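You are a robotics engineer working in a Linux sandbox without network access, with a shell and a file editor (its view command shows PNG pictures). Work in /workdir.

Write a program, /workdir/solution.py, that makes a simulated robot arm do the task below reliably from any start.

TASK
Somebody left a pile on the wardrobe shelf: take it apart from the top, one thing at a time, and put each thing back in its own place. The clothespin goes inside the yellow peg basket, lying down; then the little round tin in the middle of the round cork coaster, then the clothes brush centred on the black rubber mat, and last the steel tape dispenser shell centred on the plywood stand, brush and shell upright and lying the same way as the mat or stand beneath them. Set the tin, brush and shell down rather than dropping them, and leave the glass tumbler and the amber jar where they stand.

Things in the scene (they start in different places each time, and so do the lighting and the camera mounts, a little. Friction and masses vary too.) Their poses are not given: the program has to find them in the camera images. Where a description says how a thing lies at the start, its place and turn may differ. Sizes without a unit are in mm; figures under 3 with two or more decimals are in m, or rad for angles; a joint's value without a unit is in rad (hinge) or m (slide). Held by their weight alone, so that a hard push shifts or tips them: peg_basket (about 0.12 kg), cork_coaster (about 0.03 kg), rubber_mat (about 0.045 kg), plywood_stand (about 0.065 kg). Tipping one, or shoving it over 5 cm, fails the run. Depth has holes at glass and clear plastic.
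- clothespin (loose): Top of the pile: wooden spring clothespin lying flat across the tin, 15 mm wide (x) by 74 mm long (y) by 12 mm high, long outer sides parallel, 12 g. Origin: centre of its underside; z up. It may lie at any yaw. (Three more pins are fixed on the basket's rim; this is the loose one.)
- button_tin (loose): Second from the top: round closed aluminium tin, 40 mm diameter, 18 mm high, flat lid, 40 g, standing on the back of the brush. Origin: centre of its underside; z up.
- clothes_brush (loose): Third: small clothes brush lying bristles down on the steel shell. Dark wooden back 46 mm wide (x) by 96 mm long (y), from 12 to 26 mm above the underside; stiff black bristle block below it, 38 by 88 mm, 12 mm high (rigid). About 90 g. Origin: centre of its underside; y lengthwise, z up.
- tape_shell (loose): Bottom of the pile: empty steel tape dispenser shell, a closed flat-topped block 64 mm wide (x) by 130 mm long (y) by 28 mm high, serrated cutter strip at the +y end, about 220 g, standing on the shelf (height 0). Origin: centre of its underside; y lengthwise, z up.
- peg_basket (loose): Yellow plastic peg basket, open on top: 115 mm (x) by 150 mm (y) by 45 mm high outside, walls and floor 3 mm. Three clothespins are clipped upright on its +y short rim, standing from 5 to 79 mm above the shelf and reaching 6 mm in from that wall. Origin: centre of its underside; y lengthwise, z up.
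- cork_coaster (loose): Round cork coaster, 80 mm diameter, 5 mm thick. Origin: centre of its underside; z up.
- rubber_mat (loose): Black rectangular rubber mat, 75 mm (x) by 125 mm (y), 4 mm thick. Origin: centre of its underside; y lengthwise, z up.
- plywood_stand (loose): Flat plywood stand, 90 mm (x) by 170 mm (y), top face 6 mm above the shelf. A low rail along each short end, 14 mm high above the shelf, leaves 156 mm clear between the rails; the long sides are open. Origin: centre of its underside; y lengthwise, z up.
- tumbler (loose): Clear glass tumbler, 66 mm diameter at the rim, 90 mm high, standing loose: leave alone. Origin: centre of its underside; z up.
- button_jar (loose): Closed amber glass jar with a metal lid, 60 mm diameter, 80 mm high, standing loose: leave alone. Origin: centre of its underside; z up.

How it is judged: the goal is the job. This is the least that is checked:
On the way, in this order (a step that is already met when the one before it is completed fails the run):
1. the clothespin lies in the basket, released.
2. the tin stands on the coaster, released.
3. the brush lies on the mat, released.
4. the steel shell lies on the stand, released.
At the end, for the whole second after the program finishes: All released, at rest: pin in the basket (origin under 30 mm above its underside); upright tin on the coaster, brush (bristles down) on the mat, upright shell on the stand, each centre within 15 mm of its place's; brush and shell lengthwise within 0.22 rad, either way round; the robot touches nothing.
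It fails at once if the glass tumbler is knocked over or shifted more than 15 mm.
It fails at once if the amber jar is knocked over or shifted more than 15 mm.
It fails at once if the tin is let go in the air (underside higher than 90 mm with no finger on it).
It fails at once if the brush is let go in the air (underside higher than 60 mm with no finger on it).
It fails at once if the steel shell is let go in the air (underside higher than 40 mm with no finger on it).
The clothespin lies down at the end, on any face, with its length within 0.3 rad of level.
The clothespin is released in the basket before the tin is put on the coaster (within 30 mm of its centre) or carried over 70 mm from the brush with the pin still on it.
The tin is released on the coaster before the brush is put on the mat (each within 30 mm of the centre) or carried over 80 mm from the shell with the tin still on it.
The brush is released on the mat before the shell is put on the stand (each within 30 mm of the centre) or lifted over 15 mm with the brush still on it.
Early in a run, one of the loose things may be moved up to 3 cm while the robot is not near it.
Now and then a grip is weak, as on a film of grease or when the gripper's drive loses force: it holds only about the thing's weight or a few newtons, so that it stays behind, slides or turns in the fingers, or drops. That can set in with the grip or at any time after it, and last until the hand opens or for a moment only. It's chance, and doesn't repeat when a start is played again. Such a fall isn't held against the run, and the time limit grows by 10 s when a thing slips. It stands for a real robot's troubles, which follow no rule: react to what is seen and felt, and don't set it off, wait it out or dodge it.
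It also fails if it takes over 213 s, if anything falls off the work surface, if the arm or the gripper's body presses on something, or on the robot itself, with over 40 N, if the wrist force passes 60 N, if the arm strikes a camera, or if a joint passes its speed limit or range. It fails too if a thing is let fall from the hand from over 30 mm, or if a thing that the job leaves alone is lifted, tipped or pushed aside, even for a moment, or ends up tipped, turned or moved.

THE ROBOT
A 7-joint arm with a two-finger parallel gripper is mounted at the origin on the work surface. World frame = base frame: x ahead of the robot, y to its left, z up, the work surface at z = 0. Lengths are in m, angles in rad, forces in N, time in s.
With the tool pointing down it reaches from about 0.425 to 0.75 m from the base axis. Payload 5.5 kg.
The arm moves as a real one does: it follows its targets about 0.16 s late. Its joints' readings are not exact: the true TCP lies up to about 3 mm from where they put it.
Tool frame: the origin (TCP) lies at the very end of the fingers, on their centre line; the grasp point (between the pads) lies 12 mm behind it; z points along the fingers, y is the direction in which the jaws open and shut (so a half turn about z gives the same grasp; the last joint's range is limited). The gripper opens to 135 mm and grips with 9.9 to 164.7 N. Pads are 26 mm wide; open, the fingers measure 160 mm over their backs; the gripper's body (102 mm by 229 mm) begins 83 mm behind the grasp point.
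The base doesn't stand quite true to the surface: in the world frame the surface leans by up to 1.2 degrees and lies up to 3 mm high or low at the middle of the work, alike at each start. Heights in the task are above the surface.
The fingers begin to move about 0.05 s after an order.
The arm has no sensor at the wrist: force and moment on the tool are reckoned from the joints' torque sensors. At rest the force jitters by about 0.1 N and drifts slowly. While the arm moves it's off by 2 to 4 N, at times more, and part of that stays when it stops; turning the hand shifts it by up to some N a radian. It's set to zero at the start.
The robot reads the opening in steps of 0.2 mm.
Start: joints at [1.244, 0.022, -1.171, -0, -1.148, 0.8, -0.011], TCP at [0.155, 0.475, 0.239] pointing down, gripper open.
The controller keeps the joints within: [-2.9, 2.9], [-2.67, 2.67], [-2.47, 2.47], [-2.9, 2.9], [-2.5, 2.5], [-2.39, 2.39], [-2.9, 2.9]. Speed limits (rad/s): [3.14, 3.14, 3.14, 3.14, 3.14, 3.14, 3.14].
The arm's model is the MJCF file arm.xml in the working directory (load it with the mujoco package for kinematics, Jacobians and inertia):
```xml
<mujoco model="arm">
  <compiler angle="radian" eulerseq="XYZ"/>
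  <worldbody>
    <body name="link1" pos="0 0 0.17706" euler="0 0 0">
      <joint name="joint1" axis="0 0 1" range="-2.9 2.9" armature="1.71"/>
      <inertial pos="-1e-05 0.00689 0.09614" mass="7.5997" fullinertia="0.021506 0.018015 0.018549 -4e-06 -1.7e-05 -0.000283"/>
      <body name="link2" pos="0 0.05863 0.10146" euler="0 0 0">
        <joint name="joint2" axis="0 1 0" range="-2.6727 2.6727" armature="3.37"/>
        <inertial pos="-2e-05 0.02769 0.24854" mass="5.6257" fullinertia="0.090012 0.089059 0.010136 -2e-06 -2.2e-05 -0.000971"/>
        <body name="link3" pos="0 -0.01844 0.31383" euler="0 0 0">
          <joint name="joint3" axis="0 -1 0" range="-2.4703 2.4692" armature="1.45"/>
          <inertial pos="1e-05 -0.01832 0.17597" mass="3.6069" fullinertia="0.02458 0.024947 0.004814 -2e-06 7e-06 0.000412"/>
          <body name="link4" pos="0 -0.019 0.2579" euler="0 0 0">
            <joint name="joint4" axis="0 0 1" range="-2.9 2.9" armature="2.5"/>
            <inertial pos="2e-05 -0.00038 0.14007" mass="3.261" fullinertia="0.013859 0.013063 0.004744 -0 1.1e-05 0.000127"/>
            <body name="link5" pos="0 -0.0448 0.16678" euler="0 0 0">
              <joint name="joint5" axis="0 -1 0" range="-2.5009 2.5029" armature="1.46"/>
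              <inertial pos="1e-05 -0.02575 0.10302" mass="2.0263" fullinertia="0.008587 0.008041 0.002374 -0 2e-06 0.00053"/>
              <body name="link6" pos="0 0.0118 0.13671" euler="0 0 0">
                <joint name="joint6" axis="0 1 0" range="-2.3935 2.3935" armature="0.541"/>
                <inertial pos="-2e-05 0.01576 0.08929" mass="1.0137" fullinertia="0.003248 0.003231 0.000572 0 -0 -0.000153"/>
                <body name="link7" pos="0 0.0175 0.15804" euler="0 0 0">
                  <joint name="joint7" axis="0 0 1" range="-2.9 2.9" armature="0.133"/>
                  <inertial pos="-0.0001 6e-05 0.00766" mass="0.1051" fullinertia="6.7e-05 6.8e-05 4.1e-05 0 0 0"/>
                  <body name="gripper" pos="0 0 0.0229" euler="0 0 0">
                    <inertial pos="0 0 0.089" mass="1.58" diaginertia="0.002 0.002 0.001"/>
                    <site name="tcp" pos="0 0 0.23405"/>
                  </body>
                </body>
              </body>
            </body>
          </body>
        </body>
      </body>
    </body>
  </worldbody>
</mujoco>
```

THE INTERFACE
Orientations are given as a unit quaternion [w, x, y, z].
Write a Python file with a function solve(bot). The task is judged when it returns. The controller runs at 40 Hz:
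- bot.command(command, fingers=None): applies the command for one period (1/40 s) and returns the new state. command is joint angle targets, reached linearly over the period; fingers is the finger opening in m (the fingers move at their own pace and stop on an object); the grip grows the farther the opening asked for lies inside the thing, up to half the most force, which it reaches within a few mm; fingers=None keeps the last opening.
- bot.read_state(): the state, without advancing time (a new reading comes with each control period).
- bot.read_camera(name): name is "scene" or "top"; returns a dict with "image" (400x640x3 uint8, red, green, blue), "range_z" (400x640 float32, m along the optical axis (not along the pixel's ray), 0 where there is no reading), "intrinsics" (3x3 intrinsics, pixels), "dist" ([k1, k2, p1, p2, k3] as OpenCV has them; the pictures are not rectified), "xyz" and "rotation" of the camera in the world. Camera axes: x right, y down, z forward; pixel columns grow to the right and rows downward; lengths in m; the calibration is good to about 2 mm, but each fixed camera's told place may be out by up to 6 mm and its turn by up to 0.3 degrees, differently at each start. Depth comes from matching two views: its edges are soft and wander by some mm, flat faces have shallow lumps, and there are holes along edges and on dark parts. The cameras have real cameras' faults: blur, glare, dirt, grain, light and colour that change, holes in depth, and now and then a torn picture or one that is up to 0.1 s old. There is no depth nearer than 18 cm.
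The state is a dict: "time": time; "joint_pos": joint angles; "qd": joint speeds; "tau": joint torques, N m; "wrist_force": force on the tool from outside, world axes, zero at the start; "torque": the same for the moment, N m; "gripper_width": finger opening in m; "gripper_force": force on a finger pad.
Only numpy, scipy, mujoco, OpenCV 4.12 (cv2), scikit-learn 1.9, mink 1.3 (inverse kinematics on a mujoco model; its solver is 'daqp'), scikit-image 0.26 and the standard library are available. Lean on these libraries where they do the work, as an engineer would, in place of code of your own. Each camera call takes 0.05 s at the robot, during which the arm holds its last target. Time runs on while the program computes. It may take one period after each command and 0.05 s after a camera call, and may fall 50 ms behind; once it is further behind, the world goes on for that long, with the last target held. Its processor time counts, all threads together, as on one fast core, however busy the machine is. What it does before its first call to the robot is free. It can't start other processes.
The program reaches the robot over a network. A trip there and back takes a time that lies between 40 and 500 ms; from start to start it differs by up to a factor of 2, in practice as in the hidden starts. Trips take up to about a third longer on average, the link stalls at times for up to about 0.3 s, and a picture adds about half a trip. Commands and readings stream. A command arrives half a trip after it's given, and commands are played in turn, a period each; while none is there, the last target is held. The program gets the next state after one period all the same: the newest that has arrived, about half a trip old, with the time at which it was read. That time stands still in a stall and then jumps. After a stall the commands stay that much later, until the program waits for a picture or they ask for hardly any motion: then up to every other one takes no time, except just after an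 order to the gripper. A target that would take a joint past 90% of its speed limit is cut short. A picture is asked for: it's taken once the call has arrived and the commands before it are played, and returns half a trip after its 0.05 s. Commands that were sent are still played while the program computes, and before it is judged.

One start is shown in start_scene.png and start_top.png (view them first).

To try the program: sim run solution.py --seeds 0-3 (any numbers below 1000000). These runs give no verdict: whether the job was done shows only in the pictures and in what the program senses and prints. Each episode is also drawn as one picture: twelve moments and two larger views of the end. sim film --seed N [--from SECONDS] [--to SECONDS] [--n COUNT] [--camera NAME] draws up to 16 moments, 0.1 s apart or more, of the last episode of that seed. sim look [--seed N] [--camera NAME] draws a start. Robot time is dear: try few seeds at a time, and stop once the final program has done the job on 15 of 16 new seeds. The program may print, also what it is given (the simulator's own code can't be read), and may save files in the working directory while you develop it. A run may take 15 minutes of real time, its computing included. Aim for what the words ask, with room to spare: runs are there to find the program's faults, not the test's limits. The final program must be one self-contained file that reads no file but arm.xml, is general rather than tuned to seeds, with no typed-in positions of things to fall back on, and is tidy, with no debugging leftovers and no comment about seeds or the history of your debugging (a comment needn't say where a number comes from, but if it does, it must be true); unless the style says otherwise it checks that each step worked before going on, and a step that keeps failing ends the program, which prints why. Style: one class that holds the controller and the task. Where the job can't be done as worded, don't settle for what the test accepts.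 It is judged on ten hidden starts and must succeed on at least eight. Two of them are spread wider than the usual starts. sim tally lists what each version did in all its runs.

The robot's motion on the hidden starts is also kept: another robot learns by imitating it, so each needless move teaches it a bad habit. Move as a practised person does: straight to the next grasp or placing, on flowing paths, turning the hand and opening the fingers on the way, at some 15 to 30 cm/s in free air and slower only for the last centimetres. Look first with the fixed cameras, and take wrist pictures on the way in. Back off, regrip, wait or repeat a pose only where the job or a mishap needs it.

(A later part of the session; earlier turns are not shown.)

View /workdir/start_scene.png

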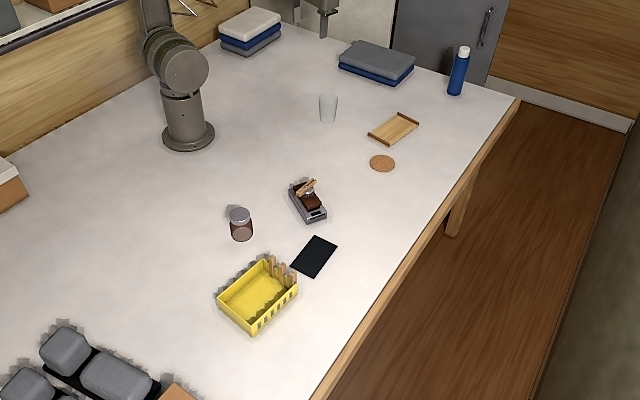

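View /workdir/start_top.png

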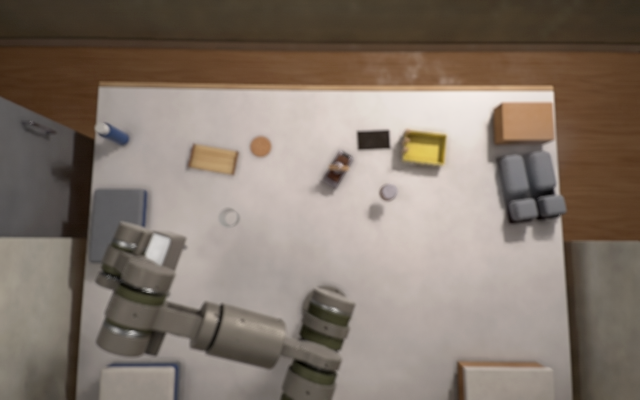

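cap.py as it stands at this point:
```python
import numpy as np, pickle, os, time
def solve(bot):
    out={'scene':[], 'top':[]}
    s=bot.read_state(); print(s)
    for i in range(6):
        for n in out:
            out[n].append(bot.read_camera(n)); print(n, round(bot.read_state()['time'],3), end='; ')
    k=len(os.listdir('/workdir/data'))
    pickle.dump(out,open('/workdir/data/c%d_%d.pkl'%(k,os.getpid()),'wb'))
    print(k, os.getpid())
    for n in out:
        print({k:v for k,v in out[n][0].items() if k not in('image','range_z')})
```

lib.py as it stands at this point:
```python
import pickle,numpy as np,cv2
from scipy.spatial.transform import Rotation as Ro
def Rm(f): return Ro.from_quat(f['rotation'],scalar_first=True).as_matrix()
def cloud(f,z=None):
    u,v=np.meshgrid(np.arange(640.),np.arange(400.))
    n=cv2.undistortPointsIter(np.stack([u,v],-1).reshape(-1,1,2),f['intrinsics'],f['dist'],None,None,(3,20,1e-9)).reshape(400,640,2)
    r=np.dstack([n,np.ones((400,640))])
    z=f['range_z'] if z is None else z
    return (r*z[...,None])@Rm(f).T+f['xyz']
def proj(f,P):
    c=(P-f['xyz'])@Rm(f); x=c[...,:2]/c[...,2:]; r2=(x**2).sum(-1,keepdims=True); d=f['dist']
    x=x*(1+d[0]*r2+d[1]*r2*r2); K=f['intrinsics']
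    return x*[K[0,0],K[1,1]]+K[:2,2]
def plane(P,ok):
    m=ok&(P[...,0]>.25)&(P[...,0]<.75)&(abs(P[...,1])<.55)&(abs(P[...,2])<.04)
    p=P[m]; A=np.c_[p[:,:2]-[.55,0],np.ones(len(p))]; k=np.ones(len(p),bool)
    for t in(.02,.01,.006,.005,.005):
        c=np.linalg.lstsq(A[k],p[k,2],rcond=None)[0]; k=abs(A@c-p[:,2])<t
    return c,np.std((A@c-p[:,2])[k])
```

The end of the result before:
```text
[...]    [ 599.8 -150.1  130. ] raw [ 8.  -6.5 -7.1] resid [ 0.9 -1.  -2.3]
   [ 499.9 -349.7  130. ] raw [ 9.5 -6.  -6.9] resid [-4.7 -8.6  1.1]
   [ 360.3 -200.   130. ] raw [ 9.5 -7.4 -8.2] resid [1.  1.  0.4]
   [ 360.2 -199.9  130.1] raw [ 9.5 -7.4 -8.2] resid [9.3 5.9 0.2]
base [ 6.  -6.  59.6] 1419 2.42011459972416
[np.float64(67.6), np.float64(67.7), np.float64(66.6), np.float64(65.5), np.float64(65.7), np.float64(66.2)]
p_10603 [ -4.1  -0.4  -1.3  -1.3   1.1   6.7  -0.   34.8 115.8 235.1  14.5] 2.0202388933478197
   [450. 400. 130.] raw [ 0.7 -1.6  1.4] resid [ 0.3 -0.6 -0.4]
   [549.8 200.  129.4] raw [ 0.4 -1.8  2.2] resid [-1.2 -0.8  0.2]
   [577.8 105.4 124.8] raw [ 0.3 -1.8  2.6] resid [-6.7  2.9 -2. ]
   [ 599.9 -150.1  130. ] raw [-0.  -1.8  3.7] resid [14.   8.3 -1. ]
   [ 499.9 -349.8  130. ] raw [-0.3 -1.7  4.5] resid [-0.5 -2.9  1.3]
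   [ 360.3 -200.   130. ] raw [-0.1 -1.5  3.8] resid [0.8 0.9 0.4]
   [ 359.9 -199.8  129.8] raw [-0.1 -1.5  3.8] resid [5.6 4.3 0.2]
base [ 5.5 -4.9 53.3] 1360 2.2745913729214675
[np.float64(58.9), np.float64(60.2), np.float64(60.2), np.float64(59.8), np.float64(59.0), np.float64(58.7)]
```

```bash
cd /workdir; cat > cap.py <<'E'
import pickle
def solve(bot):
    out={n:[bot.read_camera(n)] for n in('scene','top')}
    fn='data/t_%d.pkl'%int(out['scene'][0]['xyz'][0]*1e6)
    pickle.dump(out,open(fn,'wb')); print(fn)
E
sim run cap.py --seeds 6-17 | awk '/^seed/{s=$2} /data\/t_/{sub(":","",s); system("mv "$1" data/s"s".pkl")}'; ls data
cat > v.py <<'E'
from lib import *
D=[pickle.load(open(f'data/s{i}.pkl','rb')) for i in range(6,18)]
im=[d['scene'][0]['image'][20:400,100:540,::-1] for d in D]
cv2.imwrite(f'pics/all_scene.png',np.vstack([np.hstack(im[i:i+4]) for i in(0,4,8)]))
im=[d['top'][0]['image'][60:300,100:540,::-1] for d in D]
cv2.imwrite(f'pics/all_top.png',np.vstack([np.hstack(im[i:i+4]) for i in(0,4,8)]))
E
python v.py
```

View /workdir/pics/all_scene.png

View /workdir/pics/all_top.png

```text
p_10577.pkl
p_10603.pkl
s0.pkl
s1.pkl
s10.pkl
s11.pkl
s12.pkl
s13.pkl
s14.pkl
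s15.pkl
s16.pkl
s17.pkl
s2.pkl
s3.pkl
s4.pkl
s5.pkl
s6.pkl
s7.pkl
s8.pkl
s9.pkl
```

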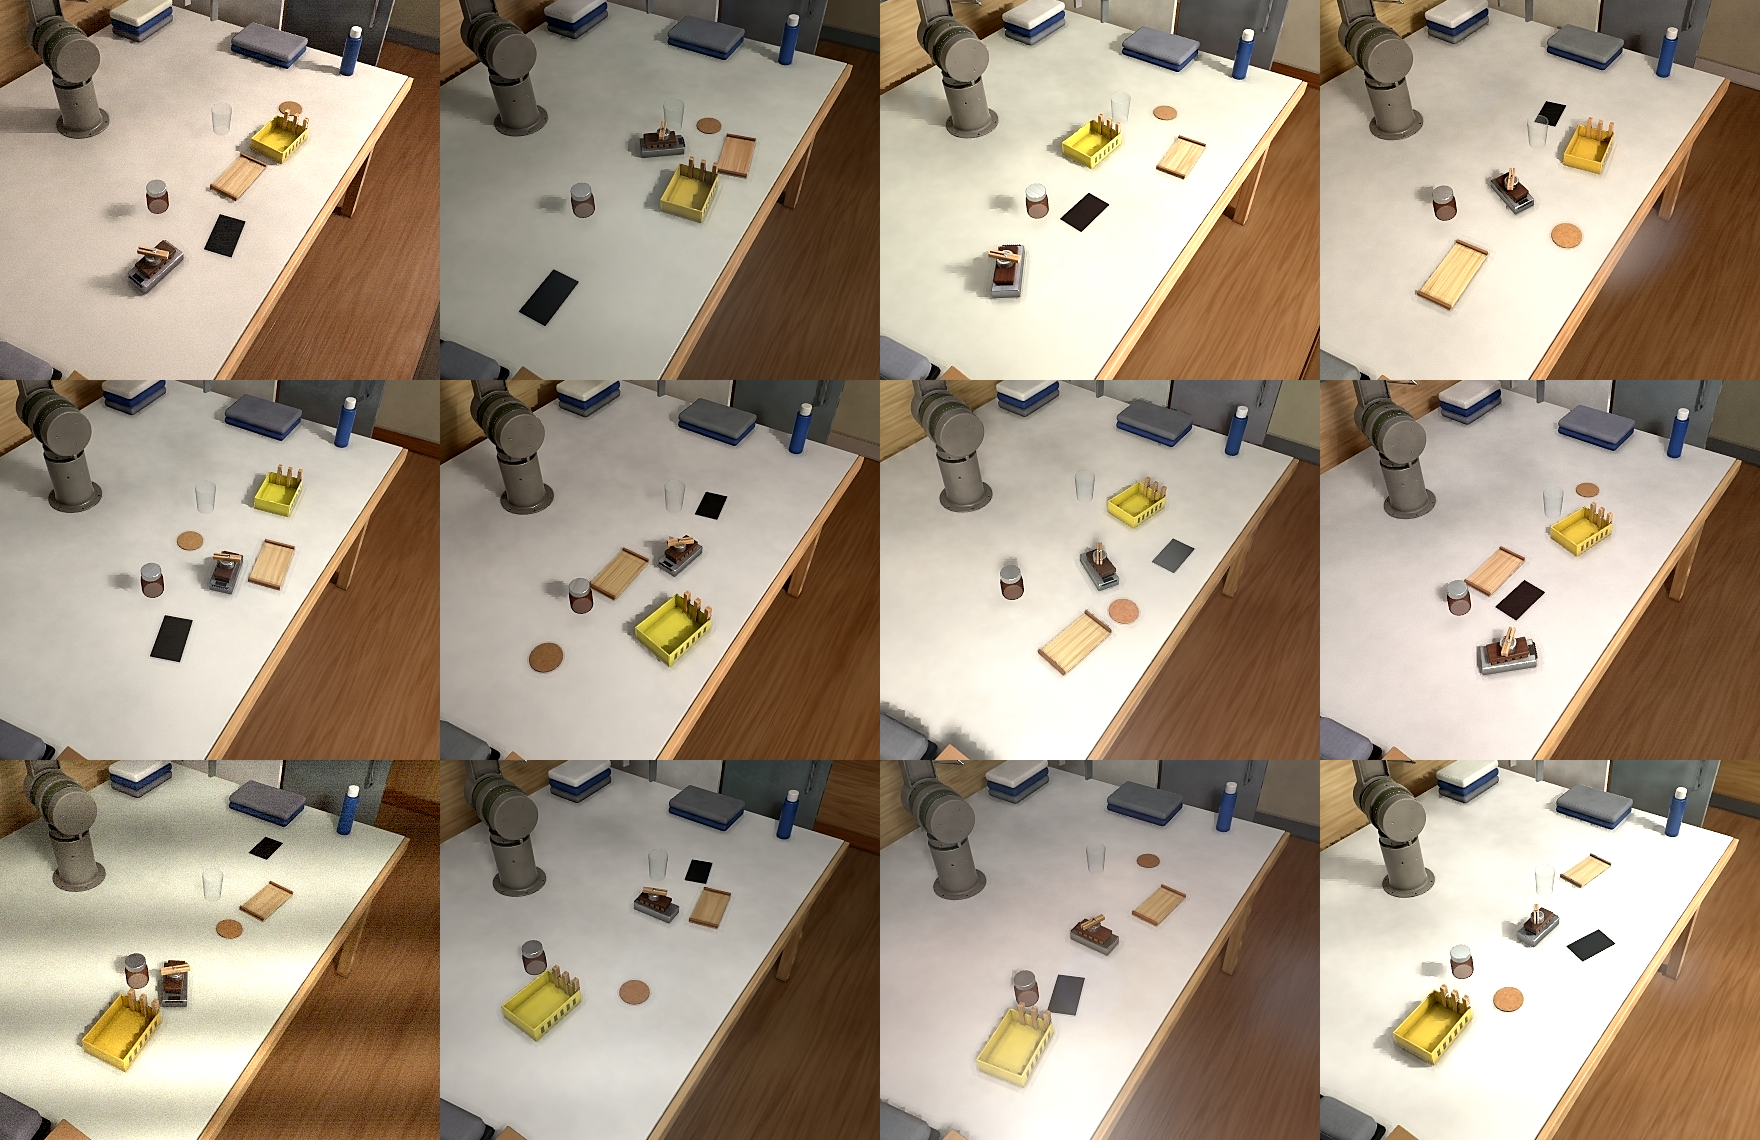

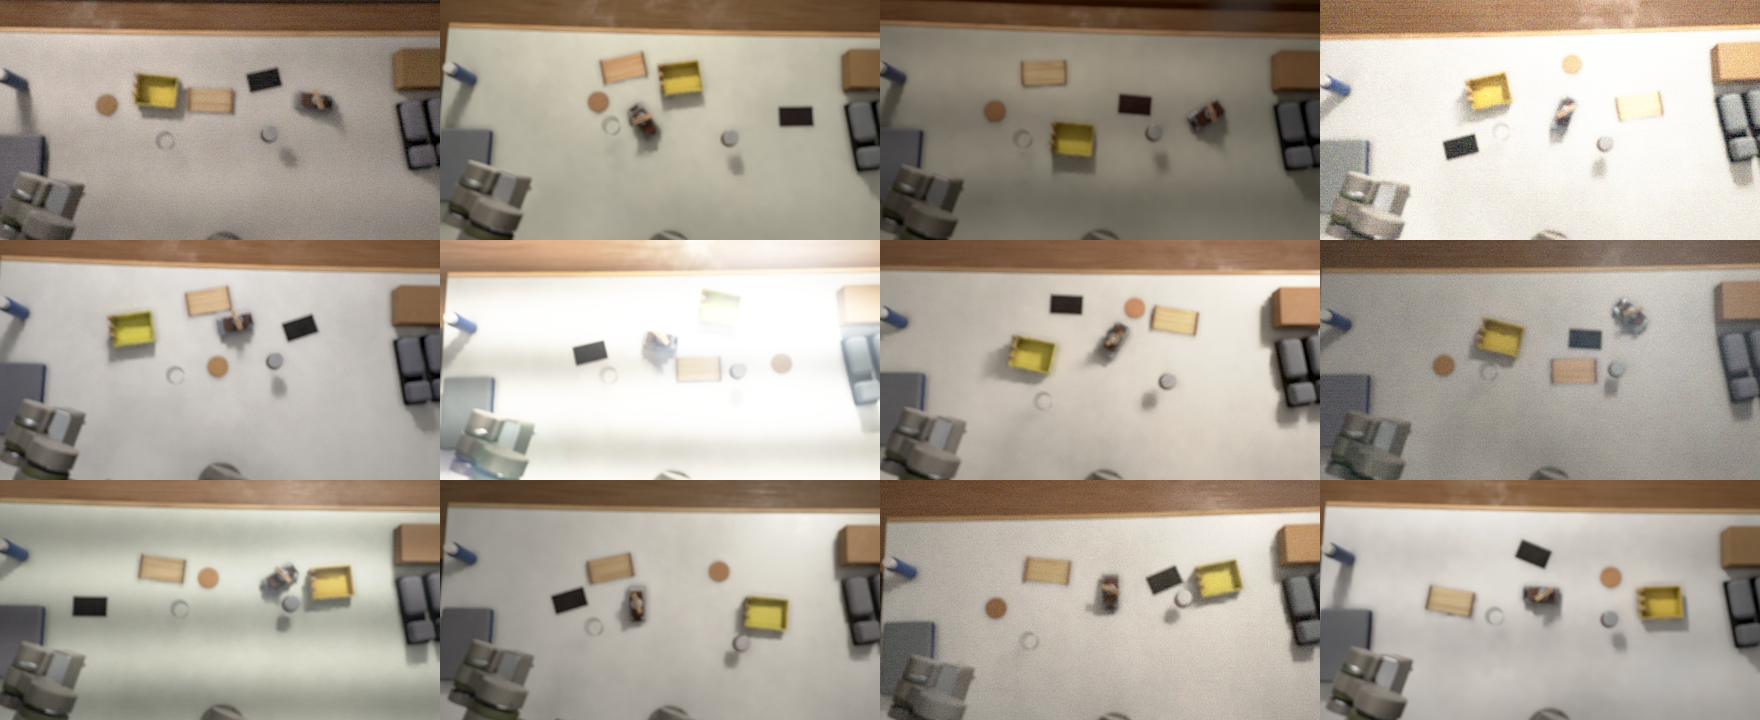

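```bash
cd /workdir; cat > part_head.py <<'E'
"""Take the pile on the shelf apart and put each thing in its own place.

All poses are in the shelf frame (z = height above the shelf) and are arrays
[x, y, z, yaw]. A thing's z is that of its underside, its yaw that of its short
(x) axis. The hand's yaw is the direction of the jaws, so a hand and a thing of
the same yaw make a grasp across the thing's width.
"""
from types import SimpleNamespace

import cv2
import mink
import mujoco
import numpy as np
from scipy.optimize import least_squares
from scipy.spatial.transform import Rotation

DT = 1 / 40

# The shelf in the frame of the arm's joint readings, measured by touching it.
SHELF_ORIGIN = np.array([0.0, 0.0, 0.0050])
SHELF_TURN = Rotation.from_rotvec([-0.0106, 0.0028, 0.0]).as_matrix()


def prism(width, length, z0, z1, radius=0.0, x=0.0, y=0.0):
    """An upright prism on a rounded rectangle; sizes in mm, result in m."""
    return np.array([width / 2, length / 2, radius, z0, z1, x, y]) / 1000


# The first prism of a shape is its main part.
SHAPES = {
    "pin": [prism(15, 74, 0, 12)],
    "tin": [prism(40, 40, 0, 18, 20)],
    "brush": [prism(46, 96, 12, 26), prism(38, 88, 0, 12)],
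    "shell": [prism(64, 130, 0, 28)],
    "basket": [prism(115, 150, 0, 45), prism(85, 15, 45, 79, y=73.5)],
    "coaster": [prism(80, 80, 0, 5, 40)],
    "mat": [prism(75, 125, 0, 4)],
    "stand": [prism(90, 170, 0, 6), prism(90, 7, 6, 14, y=81.5), prism(90, 7, 6, 14, y=-81.5)],
    "tumbler": [prism(66, 66, 0, 90, 33)],
    "jar": [prism(60, 60, 0, 80, 30)],
}
PILE = ("pin", "tin", "brush", "shell")
PLACE = {"pin": "basket", "tin": "coaster", "brush": "mat", "shell": "stand"}
FLOOR = {"basket": 0.003, "coaster": 0.005, "mat": 0.004, "stand": 0.006}
FRAGILE = ("tumbler", "jar")
HAND_BODY = prism(229, 68, 125, 234, 14)
FINGER_WIDTH, FINGER_THICKNESS = 0.026, 0.0125


def turn(points, angle):
    """Turn 2D points about the origin."""
    c, s = np.cos(angle), np.sin(angle)
    x, y = points[..., 0], points[..., 1]
    return np.stack([c * x - s * y, s * x + c * y], -1)


def half_turn_wrap(angle):
    return (angle + np.pi / 2) % np.pi - np.pi / 2


def ramp(value, low, high):
    """0 at `low`, 1 at `high`, linear between."""
    return np.clip((value - low) / (high - low), 0, 1)


def gap(points, part, pose=(0, 0, 0, 0)):
    """Signed distance of 2D points from a prism's footprint."""
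    q = np.abs(turn(points - np.asarray(pose[:2]), -pose[3]) - part[5:7]) - (part[:2] - part[2])
    x, y = q[..., 0], q[..., 1]
    return np.hypot(np.maximum(x, 0), np.maximum(y, 0)) + np.minimum(np.maximum(x, y), 0) - part[2]


def outline(part, step):
    """Corners of a prism's footprint, anticlockwise, about `step` apart at most."""
    radius = part[2]
    corners = []
    for k, sign in enumerate([(1, 1), (-1, 1), (-1, -1), (1, -1)]):
        count = 1 + max(3, round(1.6 * radius / step)) if radius else 1
        angles = (k + np.linspace(0, 1, count)) * np.pi / 2
        corners.extend((part[:2] - radius) * sign + radius * np.c_[np.cos(angles), np.sin(angles)])
    points = []
    for a, b in zip(corners, corners[1:] + corners[:1]):
        length = np.linalg.norm(b - a)
        if length > 1e-6:
            points.extend(np.linspace(a, b, max(1, round(length / step)), endpoint=False))
    return np.array(points) + part[5:7]


def height_of(shape):
    return max(part[4] for part in shape)


def is_round(shape):
    return shape[0][2] >= shape[0][1] - 1e-6


def fingers(opening):
    offset = 500 * (opening + FINGER_THICKNESS)
    return [prism(1000 * FINGER_THICKNESS, 1000 * FINGER_WIDTH, 0, 110, x=side * offset) for side in (-1, 1)]


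def sample(image, pixels, outside=0.0):
    return cv2.remap(image, pixels.astype(np.float32), None, cv2.INTER_LINEAR,
                     borderValue=(outside,) * 3)


def grid_around(centre, reach, cell):
    """A square grid of shelf points; rows run along x and columns along y."""
    steps = np.arange(-round(reach / cell), round(reach / cell) + 1) * cell
    return np.stack(np.meshgrid(centre[0] + steps, centre[1] + steps, indexing="ij"), -1)


def at_height(points, z):
    return np.concatenate([points, np.full(points.shape[:-1] + (1,), z)], -1)


def fit_scores(evidence, cell, part, yaws, border=0.010):
    """For each yaw and cell, the evidence inside a footprint less that just around it."""
    offsets = grid_around((0, 0), np.hypot(*part[:2]) + border, cell)
    scores = []
    for yaw in yaws:
        distance = gap(offsets, part, (0, 0, 0, yaw))
        inside = ramp(distance, cell / 2, -cell / 2)
        around = ramp(distance, border + cell / 2, border - cell / 2) - inside
        kernel = (inside / inside.sum() - around / around.sum()).astype(np.float32)
        scores.append(cv2.filter2D(evidence.astype(np.float32), -1, kernel, borderType=cv2.BORDER_REPLICATE))
    return np.array(scores)


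def best_of(scores, grid, yaws, z):
    k, i, j = np.unravel_index(np.argmax(scores), scores.shape)
    return np.r_[grid[i, j], z, yaws[k]], float(scores[k, i, j])


def all_yaws(shape, count=18):
    return np.zeros(1) if is_round(shape) else np.arange(count) * np.pi / count - np.pi / 2


E
cat > part_vision.py <<'E'
    # ------------------------------------------------------------------ cameras

    def add_camera(self, name, frame):
        columns, rows = np.meshgrid(*(np.arange(n, dtype=np.float32) for n in frame["range_z"].shape[::-1]))
        flat = cv2.undistortPoints(np.dstack([columns, rows]).reshape(-1, 1, 2), frame["intrinsics"], frame["dist"])
        told_turn = SHELF_TURN.T @ Rotation.from_quat(frame["rotation"], scalar_first=True).as_matrix()
        told_place = (frame["xyz"] - SHELF_ORIGIN) @ SHELF_TURN
        rays = np.dstack([flat.reshape(*rows.shape, 2), np.ones_like(rows)])
        rays = cv2.transform(rays, told_turn)
        # Where each pixel's ray meets the shelf, to pick out the working part of it.
        x, y = (told_place[k] - told_place[2] * rays[..., k] / np.minimum(rays[..., 2], -1e-3) for k in (0, 1))
        self.cameras[name] = SimpleNamespace(
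            matrix=np.array(frame["intrinsics"]), dist=np.array(frame["dist"]),
            told_turn=told_turn, told_place=told_place, turn=told_turn, place=told_place,
            drop=rays[..., 2], shelf_x=x.astype(np.float32), shelf_y=y.astype(np.float32),
            working=(np.abs(np.hypot(x, y) - 0.5) < 0.28) & (x > 0.15) & (np.abs(y) < 0.58), lean=None)

    @staticmethod
    def project(camera, points):
        local = (points - camera.place) @ camera.turn
        flat = local[..., :2] / local[..., 2:]
        r2 = flat[..., :1] ** 2 + flat[..., 1:] ** 2
        k1, k2, p1, p2, k3 = camera.dist
        flat = flat * (1 + r2 * (k1 + r2 * (k2 + r2 * k3)) + 2 * (flat @ [[p2], [p1]])) + r2 * [p2, p1]
        return flat * np.diag(camera.matrix)[:2] + camera.matrix[:2, 2]

    @staticmethod
    def unproject(camera, pixel, z):
        flat = cv2.undistortPoints(np.reshape(pixel, (1, 1, 2)), camera.matrix, camera.dist).ravel()
        ray = camera.turn @ np.r_[flat, 1]
        return (camera.place + ray * (z - camera.place[2]) / ray[2])[:2]

    def make_view(self, name, frame):
        """Turn a picture into heights above the shelf and colours relative to the shelf's."""
        if name not in self.cameras:
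            self.add_camera(name, frame)
        camera = self.cameras[name]
        depth = frame["range_z"]
        depth = np.where(depth > 0, depth, cv2.medianBlur(depth, 3))
        height = depth * camera.drop + np.float32(camera.told_place[2])

        some = np.s_[::4, ::4]
        bare = (camera.working & (depth > 0) & (np.abs(height) < 0.03))[some]
        terms = np.c_[camera.shelf_x[some][bare], camera.shelf_y[some][bare], np.ones(bare.sum())]
        levels = height[some][bare]
        near = np.ones(len(levels), bool)
        for tolerance in (0.012, 0.007, 0.006, 0.006):
            lean = np.linalg.lstsq(terms[near], levels[near], rcond=None)[0]
            near = np.abs(terms @ lean - levels) < tolerance
        if camera.lean is None:
            camera.lean = lean
        a, b, c = lean.astype(np.float32)
        height -= a * camera.shelf_x + b * camera.shelf_y + c
        height[depth == 0] = np.nan

        # The shelf is the brightest and commonest surface: a wide median gives its colour.
        small = cv2.resize(frame["image"], None, fx=0.25, fy=0.25, interpolation=cv2.INTER_AREA)
        usual = np.median(small[bare], axis=0)
        small[~(np.abs(height[some]) < 0.012)] = usual
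        shelf = cv2.resize(cv2.medianBlur(small, 27), depth.shape[::-1]).astype(np.float32)
        colour = cv2.GaussianBlur(frame["image"].astype(np.float32), (0, 0), 0.6) / np.maximum(shelf, 20)
        arm = cv2.dilate((height > 0.125).astype(np.float32), np.ones((7, 7)))
        return SimpleNamespace(camera=camera, height=height, colour=colour, arm=arm,
                               hole=(depth == 0).astype(np.float32))

    def solids(self, without=()):
        """Every known prism with its pose, the hand's included."""
        found = [(part, pose) for name, pose in self.poses.items() if name not in without
                 for part in self.shapes[name]]
        if "hand" not in without:
            found += [(part, self.hand_seen) for part in [HAND_BODY] + fingers(self.opening_seen)]
        return found

    def hidden(self, view, points, solids):
        """Which points lie behind one of the solids as seen from the view's camera."""
        slope = (view.camera.place[:2] - points[:, :2]) / (view.camera.place[2] - points[:, 2:])
        centre = points[:, :2].mean(0)
        spread = np.linalg.norm(points[:, :2] - centre, axis=1).max()
        steepest = np.linalg.norm(slope, axis=1).max()
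        behind = np.zeros(len(points), bool)
        for part, pose in solids:
            low, high = pose[2] + part[3] + 0.001, pose[2] + part[4] - 0.001
            if np.linalg.norm(pose[:2] - centre) > spread + np.hypot(*(part[:2] + abs(part[5:7]))) + high * steepest:
                continue
            rise = np.linspace(low, high, 2 + int((high - low) / 0.008))[:, None] - points[:, 2]
            through = gap(points[:, :2] + rise[..., None] * slope, part, pose) < -0.001
            behind |= (through & (rise > 0)).any(0)
        return behind

    def cover(self, view, solids):
        """A mask of the picture's pixels that show one of the solids."""
        mask = np.zeros_like(view.arm)
        for part, pose in solids:
            rim = turn(outline(part, 1.0), pose[3]) + pose[:2]
            corners = np.vstack([at_height(rim, pose[2] + z) for z in part[3:5]])
            pixels = np.round(self.project(view.camera, corners)).astype(np.int32)
            cv2.fillConvexPoly(mask, cv2.convexHull(pixels), 1.0)
        return cv2.dilate(mask, np.ones((3, 3)))

    # ------------------------------------------------------------ finding things

    def solid_map(self, views, grid, top, thickness, above=0.015):
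        """Evidence (0 to 1, 0.5 if unseen) that the cells lie on a face at height `top`."""
        total, weight = 0.005, 0.01
        for view in views:
            pixels = self.project(view.camera, at_height(grid, top))
            height = sample(view.height, pixels, np.nan)
            seen = height < top + above
            total = total + np.where(seen, ramp(height, top - 0.75 * thickness, top - 0.15 * thickness), 0)
            weight = weight + seen
        return total / weight

    def colour_map(self, views, grid, z, feature, solids=(), below=0.125):
        """Evidence (0 to 1, 0.4 if unseen) from a colour feature on the plane at height `z`."""
        total, weight = 0.004, 0.01
        for view in views:
            pixels = self.project(view.camera, at_height(grid, z))
            height = sample(view.height, pixels, np.nan)
            seen = (sample(np.maximum(view.arm, self.cover(view, solids)), pixels, 1.0) < 0.5) & ~(height > below)
            total = total + seen * np.where(height < -0.02, 0, feature(sample(view.colour, pixels)))
            weight = weight + seen
        return total / weight

    @staticmethod
    def warm(colour):
        return ramp(colour[..., 0] - colour[..., 2], 0.06, 0.26)

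    @staticmethod
    def yellow(colour):
        return ramp(2 * colour[..., 1] - colour[..., 0] - colour[..., 2], 0.03, 0.25)

    @staticmethod
    def dark(colour):
        return ramp(colour.max(-1), 0.75, 0.4)

    @staticmethod
    def pale_wood(colour):
        return ramp(colour[..., 0] - colour[..., 2], 0.05, 0.35) * ramp(colour[..., 0], 0.3, 0.8)

    def scores(self, name, views, grid, z, yaws):
        """How well a thing with its underside at `z` fits at each yaw and cell of the grid."""
        cell = grid[1, 0, 0] - grid[0, 0, 0]
        part = self.shapes[name][0]
        top = z + part[4]
        if name in ("coaster", "mat", "stand"):
            others = self.solids(without=(name,))
            evidence = self.colour_map(views, grid, top, self.dark if name == "mat" else self.warm, others, 0.025)
            for other in ("basket", "stand", "shell", "jar"):
                if other != name and other in self.poses:
                    evidence[gap(grid, self.shapes[other][0], self.poses[other]) < 0.003] = 0
            return fit_scores(evidence, cell, part, yaws)
        if name == "basket":
            colour = fit_scores(self.colour_map(views, grid, 0.035, self.yellow), cell, part, yaws)
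            hollow = prism(100, 135, 0, 45)
            rim = fit_scores(self.solid_map(views, grid, 0.04, 0.04, 0.05), cell, hollow, yaws, 0.012)
            return 0.8 * colour - 0.5 * rim
        if name in FRAGILE:
            # Glass leaves a hole in depth, which only the oblique view sees side on.
            scene = views[0]
            hole = np.min([sample(scene.hole, self.project(scene.camera, at_height(grid, level)))
                           for level in (0.015, 0.035, 0.055 if name == "tumbler" else 0.04)], axis=0)
            score = fit_scores(hole, cell, prism(54, 54, 0, 1, 27), yaws, 0.02)
            lid = fit_scores(self.solid_map(views, grid, 0.08, 0.04), cell, SHAPES["jar"][0], yaws)
            return 0.4 * score + 0.7 * lid if name == "jar" else score - np.maximum(lid, 0)
        covered = any(other in self.piled for other in PILE[:PILE.index(name)])
        evidence = self.solid_map(views, grid, top, part[4], 0.04 if covered else 0.015)
        if name == "pin":
            evidence = self.solid_map(views, grid, top, 0.035) * self.colour_map(views, grid, top, self.pale_wood)
        return fit_scores(evidence, cell, part, yaws, 0.008)

    def find_near(self, name, views, guess, reach, swing):
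        """Search around a guess, then settle on the picture's edges. Returns pose and score."""
        shape = self.shapes[name]
        cell = 0.002 if name in ("pin", "tin") else 0.003
        grid = grid_around(guess, reach + np.hypot(*shape[0][:2]) + 0.012, cell)
        yaws = np.zeros(1) if is_round(shape) else guess[3] + np.linspace(-swing, swing, 2 * round(swing / 0.1) + 1)
        scores = self.scores(name, views, grid, guess[2], yaws)
        away = np.linalg.norm(grid - guess[:2], axis=-1)
        pose, score = best_of(np.where(away <= reach, scores - 0.03 * away / reach, -1), grid, yaws, guess[2])
        if name not in FRAGILE:
            pose = self.snap(shape, pose, views, self.solids(without=(name,)))[0]
        return pose, score

    def edges(self, shape, pose, view, solids):
        """The shape's visible edges as short segments (start, end)."""
        starts, ends = [], []
        for part in shape:
            rim = turn(outline(part, 0.012), pose[3]) + pose[:2]
            following = np.roll(rim, -1, 0)
            outward = turn(following - rim, -np.pi / 2)
            facing = np.sum(outward * (view.camera.place[:2] - rim), -1) > 0
            low, high = pose[2] + part[3:5]
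            starts += [at_height(rim, high), at_height(rim[facing], low)]
            ends += [at_height(following, high), at_height(following[facing], low)]
            flanks = rim[facing != np.roll(facing, 1)]
            levels = np.linspace(low, high, 1 + max(1, round((high - low) / 0.014)))
            starts += [at_height(flanks, z) for z in levels[:-1]]
            ends += [at_height(flanks, z) for z in levels[1:]]
        starts, ends = np.vstack(starts), np.vstack(ends)
        shown = ~self.hidden(view, (starts + ends) / 2, solids + [(part, pose) for part in shape])
        return starts[shown], ends[shown]

    def edge_responses(self, view, starts, ends, offsets):
        """Contrast across each segment when shifted sideways by `offsets` pixels."""
        a, b = self.project(view.camera, starts), self.project(view.camera, ends)
        length = np.linalg.norm(b - a, axis=1)
        normal = turn(b - a, np.pi / 2) / np.maximum(length, 1e-6)[:, None]
        across = np.r_[offsets[:3] - 0.75, offsets, offsets[-3:] + 0.75][None, :, None] * normal[:, None]
        profile = np.mean([sample(view.colour, (a + share * (b - a))[:, None] + across)
                           for share in (0.17, 0.5, 0.83)], axis=0)
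        profile = np.sqrt(np.maximum(profile, 0) + 0.03)
        contrast = np.linalg.norm(profile[:, 6:] - profile[:, :-6], axis=-1)
        return np.sqrt(contrast + 0.01), normal, length

    def snap(self, shape, pose, views, solids, reach=0.008, swing=0.12):
        """Move a shape to where its edges best match the pictures'. Returns pose and mean contrast."""
        offsets = np.arange(-7, 7.01, 0.25)
        start, strength = pose, 0.0
        for span, angle in ((reach, swing), (0.0016, 0.024)):
            steps = np.linspace(-1, 1, 13 if span == reach else 9)
            turns = [0.0] if is_round(shape) else steps * angle
            moves = np.stack(np.meshgrid(steps * span, steps * span, [0.0], turns), -1).reshape(-1, 4)
            total, weight = np.zeros(len(moves)), 0.0
            for view in views:
                starts, ends = self.edges(shape, pose, view, solids)
                middle = (starts + ends) / 2
                if len(middle) < 3:
                    continue
                pixels = self.project(view.camera, middle)
                response, normal, length = self.edge_responses(view, starts, ends, offsets)
                length = length * (sample(view.arm, pixels[:, None], 1.0)[:, 0] < 0.5)
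                nudges = ([1, 0, 0], [0, 1, 0], [0, 0, 1], at_height(turn(middle[:, :2] - pose[:2], np.pi / 2), 0))
                rates = [np.sum((self.project(view.camera, middle + 1e-4 * np.array(n)) - pixels) * normal, 1) / 1e-4
                         for n in nudges]
                columns = (np.array(rates).T @ moves.T - offsets[0]) / 0.25
                rows = np.broadcast_to(np.arange(len(middle))[:, None], columns.shape)
                total += length @ sample(response, np.dstack([columns, rows]), 0.1)
                weight += length.sum()
            if weight < 8:
                break
            strayed = np.sum(((pose + moves - start)[:, :2] / reach) ** 2, 1)
            best = np.argmax(total / weight - 0.01 * strayed)
            pose, strength = pose + moves[best], total[best] / weight
        return pose, strength

    def survey(self, views):
        """Find everything on the shelf from both cameras."""
        cell = 0.005
        grid = np.stack(np.meshgrid(np.arange(0.1, 0.9, cell), np.arange(-0.72, 0.72, cell), indexing="ij"), -1)
        free = np.abs(np.linalg.norm(grid, axis=-1) - 0.57) < 0.25
        self.poses, scores = {}, {}
        for name in ("jar", "tumbler", "basket", "brush", "stand", "coaster", "mat"):
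            yaws = all_yaws(SHAPES[name], 12)
            z = height_of(SHAPES["shell"]) if name == "brush" else 0.0
            guess, _ = best_of(np.where(free, self.scores(name, views, grid, z, yaws), -1), grid, yaws, z)
            self.poses[name], scores[name] = self.find_near(name, views, guess, 0.012, 0.2)
            free &= gap(grid, SHAPES[name][0], self.poses[name]) > 0.02
            if name == "basket":
                self.face_basket(views)
            if name == "brush":
                self.find_pile(views, self.poses[name], 0.012)
        return scores

    def face_basket(self, views):
        """Turn the basket's pose so that its +y rim is the one with the fixed pins."""
        pose = self.poses["basket"]
        row = np.c_[np.linspace(-0.04, 0.04, 17), np.full(17, 0.074)]
        rims = np.array([turn(row, pose[3] + extra) + pose[:2] for extra in (0, np.pi)])
        pose[3] += np.pi * np.argmax(self.solid_map(views, rims, 0.07, 0.05).mean(1))

    def find_pile(self, views, brush, reach):
        """Find the four things of the untouched pile, given about where the brush lies."""
        for name in PILE:
            self.poses.pop(name, None)
        brush, _ = self.find_near("brush", views, brush, reach, 0.3)
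        lid = brush + [0, 0, height_of(SHAPES["brush"]) + height_of(SHAPES["tin"]), 0]
        self.poses["pin"], score = self.find_near("pin", views, lid, 0.04, np.pi / 2)
        self.poses["tin"] = self.poses["pin"] - [0, 0, height_of(SHAPES["tin"]), 0]
        self.poses["brush"], _ = self.find_near("brush", views, brush, 0.012, 0.2)
        self.poses["shell"], _ = self.find_near("shell", views, brush * [1, 1, 0, 1], 0.03, 0.5)
        return score

E
cat > part_stub.py <<'E'
class Job:
    def __init__(self):
        self.cameras={}; self.poses={}; self.shapes=dict(SHAPES); self.piled=set(PILE)
        self.hand_seen=np.array([.155,.475,.238,-.316]); self.opening_seen=.135
E
cat > dv.py <<'E'
import numpy as np,cv2
def crop(S,J,view,frame,names,centre,r=36,size=288,hand=False):
    u,v=J.project(view.camera,np.array(centre[:3])).round().astype(int); k=size/(2*r)
    im=cv2.copyMakeBorder(frame['image'][...,::-1].copy(),300,300,300,300,0)[v+300-r:v+300+r,u+300-r:u+300+r]
    im=cv2.resize(im,(size,size),interpolation=2)
    for n in names:
        if n=='hand': sh,po=[S.HAND_BODY]+S.fingers(J.opening_seen),J.hand_seen
        elif n in J.poses: sh,po=J.shapes[n],J.poses[n]
        else: continue
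        a,b=J.edges(sh,po,view,J.solids(without=(n,)))
        if not len(a): continue
        a,b=[(J.project(view.camera,p)-[u-r,v-r]+.5)*k-.5 for p in(a,b)]
        for p,q in zip(a,b): cv2.line(im,tuple((16*(p*.8+q*.2)).astype(int)),tuple((16*(p*.2+q*.8)).astype(int)),{'pin':(255,0,0),'tin':(0,0,255),'shell':(255,255,0)}.get(n,(0,255,0)),1,cv2.LINE_AA,4)
    return im
def tile(ims,n):
    ims=list(ims)+[0*ims[0]]*(-len(ims)%n); return np.vstack([np.hstack(ims[i:i+n]) for i in range(0,len(ims),n)])
E
cat part_head.py part_stub.py part_vision.py > vis.py
cat > v.py <<'E'
import vis as S,pickle,time,numpy as np,cv2
from dv import *
cv2.setNumThreads(1); np.set_printoptions(suppress=True,linewidth=200,precision=1)
o=[];full=[]
for i in range(18):
    d=pickle.load(open(f'data/s{i}.pkl','rb')); J=S.Job(); t=time.process_time()
    V=[J.make_view(n,d[n][0]) for n in d]; t1=time.process_time(); sc=J.survey(V); print(i,round(t1-t,2),round(time.process_time()-t1,2),{k:round(v,2) for k,v in sc.items()})
    p=J.poses['brush']+[0,0,.015,0]
    o+=[crop(S,J,V[0],d['scene'][0],J.poses,p,32),crop(S,J,V[1],d['top'][0],J.poses,p,24)]
    full.append(crop(S,J,V[0],d['scene'][0],J.poses,[.55,-.12,0],150,400))
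cv2.imwrite('pics/z.png',tile(o,6));cv2.imwrite('pics/y.png',tile(full,5))
E
OPENBLAS_NUM_THREADS=1 python v.py
```

View /workdir/pics/y.png

```text
0 0.14 0.98 {'jar': 0.75, 'tumbler': 0.62, 'basket': 0.57, 'brush': 0.6, 'stand': 0.71, 'coaster': 0.63, 'mat': 0.78}
1 0.14 0.92 {'jar': 0.52, 'tumbler': 0.62, 'basket': 0.52, 'brush': 0.48, 'stand': 0.64, 'coaster': 0.61, 'mat': 0.68}
2 0.11 1.0 {'jar': 0.69, 'tumbler': 0.61, 'basket': 0.51, 'brush': 0.6, 'stand': 0.66, 'coaster': 0.72, 'mat': 0.83}
3 0.12 1.0 {'jar': 0.6, 'tumbler': 0.61, 'basket': 0.58, 'brush': 0.68, 'stand': 0.73, 'coaster': 0.81, 'mat': 0.79}
4 0.14 1.01 {'jar': 0.69, 'tumbler': 0.59, 'basket': 0.51, 'brush': 0.64, 'stand': 0.74, 'coaster': 0.83, 'mat': 0.85}
5 0.13 0.95 {'jar': 0.55, 'tumbler': 0.62, 'basket': 0.54, 'brush': 0.73, 'stand': 0.78, 'coaster': 0.78, 'mat': 0.84}
6 0.12 0.95 {'jar': 0.69, 'tumbler': 0.6, 'basket': 0.55, 'brush': 0.61, 'stand': 0.74, 'coaster': 0.8, 'mat': 0.85}
7 0.14 0.91 {'jar': 0.71, 'tumbler': 0.6, 'basket': 0.62, 'brush': 0.57, 'stand': 0.79, 'coaster': 0.81, 'mat': 0.87}
8 0.12 0.94 {'jar': 0.57, 'tumbler': 0.6, 'basket': 0.53, 'brush': 0.52, 'stand': 0.65, 'coaster': 0.61, 'mat': 0.69}
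9 0.12 0.92 {'jar': 0.69, 'tumbler': 0.6, 'basket': 0.53, 'brush': 0.58, 'stand': 0.43, 'coaster': 0.73, 'mat': 0.73}
10 0.14 1.05 {'jar': 0.62, 'tumbler': 0.6, 'basket': 0.52, 'brush': 0.47, 'stand': 0.71, 'coaster': 0.75, 'mat': 0.8}
11 0.14 1.09 {'jar': 0.69, 'tumbler': 0.64, 'basket': 0.37, 'brush': 0.53, 'stand': 0.43, 'coaster': 0.49, 'mat': 0.78}
12 0.14 1.04 {'jar': 0.56, 'tumbler': 0.61, 'basket': 0.51, 'brush': 0.6, 'stand': 0.7, 'coaster': 0.67, 'mat': 0.68}
13 0.14 1.04 {'jar': 0.64, 'tumbler': 0.62, 'basket': 0.52, 'brush': 0.53, 'stand': 0.73, 'coaster': 0.7, 'mat': 0.74}
14 0.14 0.96 {'jar': 0.67, 'tumbler': 0.6, 'basket': 0.57, 'brush': 0.61, 'stand': 0.73, 'coaster': 0.8, 'mat': 0.83}
15 0.13 1.01 {'jar': 0.66, 'tumbler': 0.59, 'basket': 0.6, 'brush': 0.61, 'stand': 0.71, 'coaster': 0.77, 'mat': 0.8}
16 0.12 0.95 {'jar': 0.62, 'tumbler': 0.6, 'basket': 0.59, 'brush': 0.55, 'stand': 0.67, 'coaster': 0.69, 'mat': 0.69}
17 0.13 0.97 {'jar': 0.47, 'tumbler': 0.72, 'basket': 0.53, 'brush': 0.55, 'stand': 0.63, 'coaster': 0.62, 'mat': 0.65}
```

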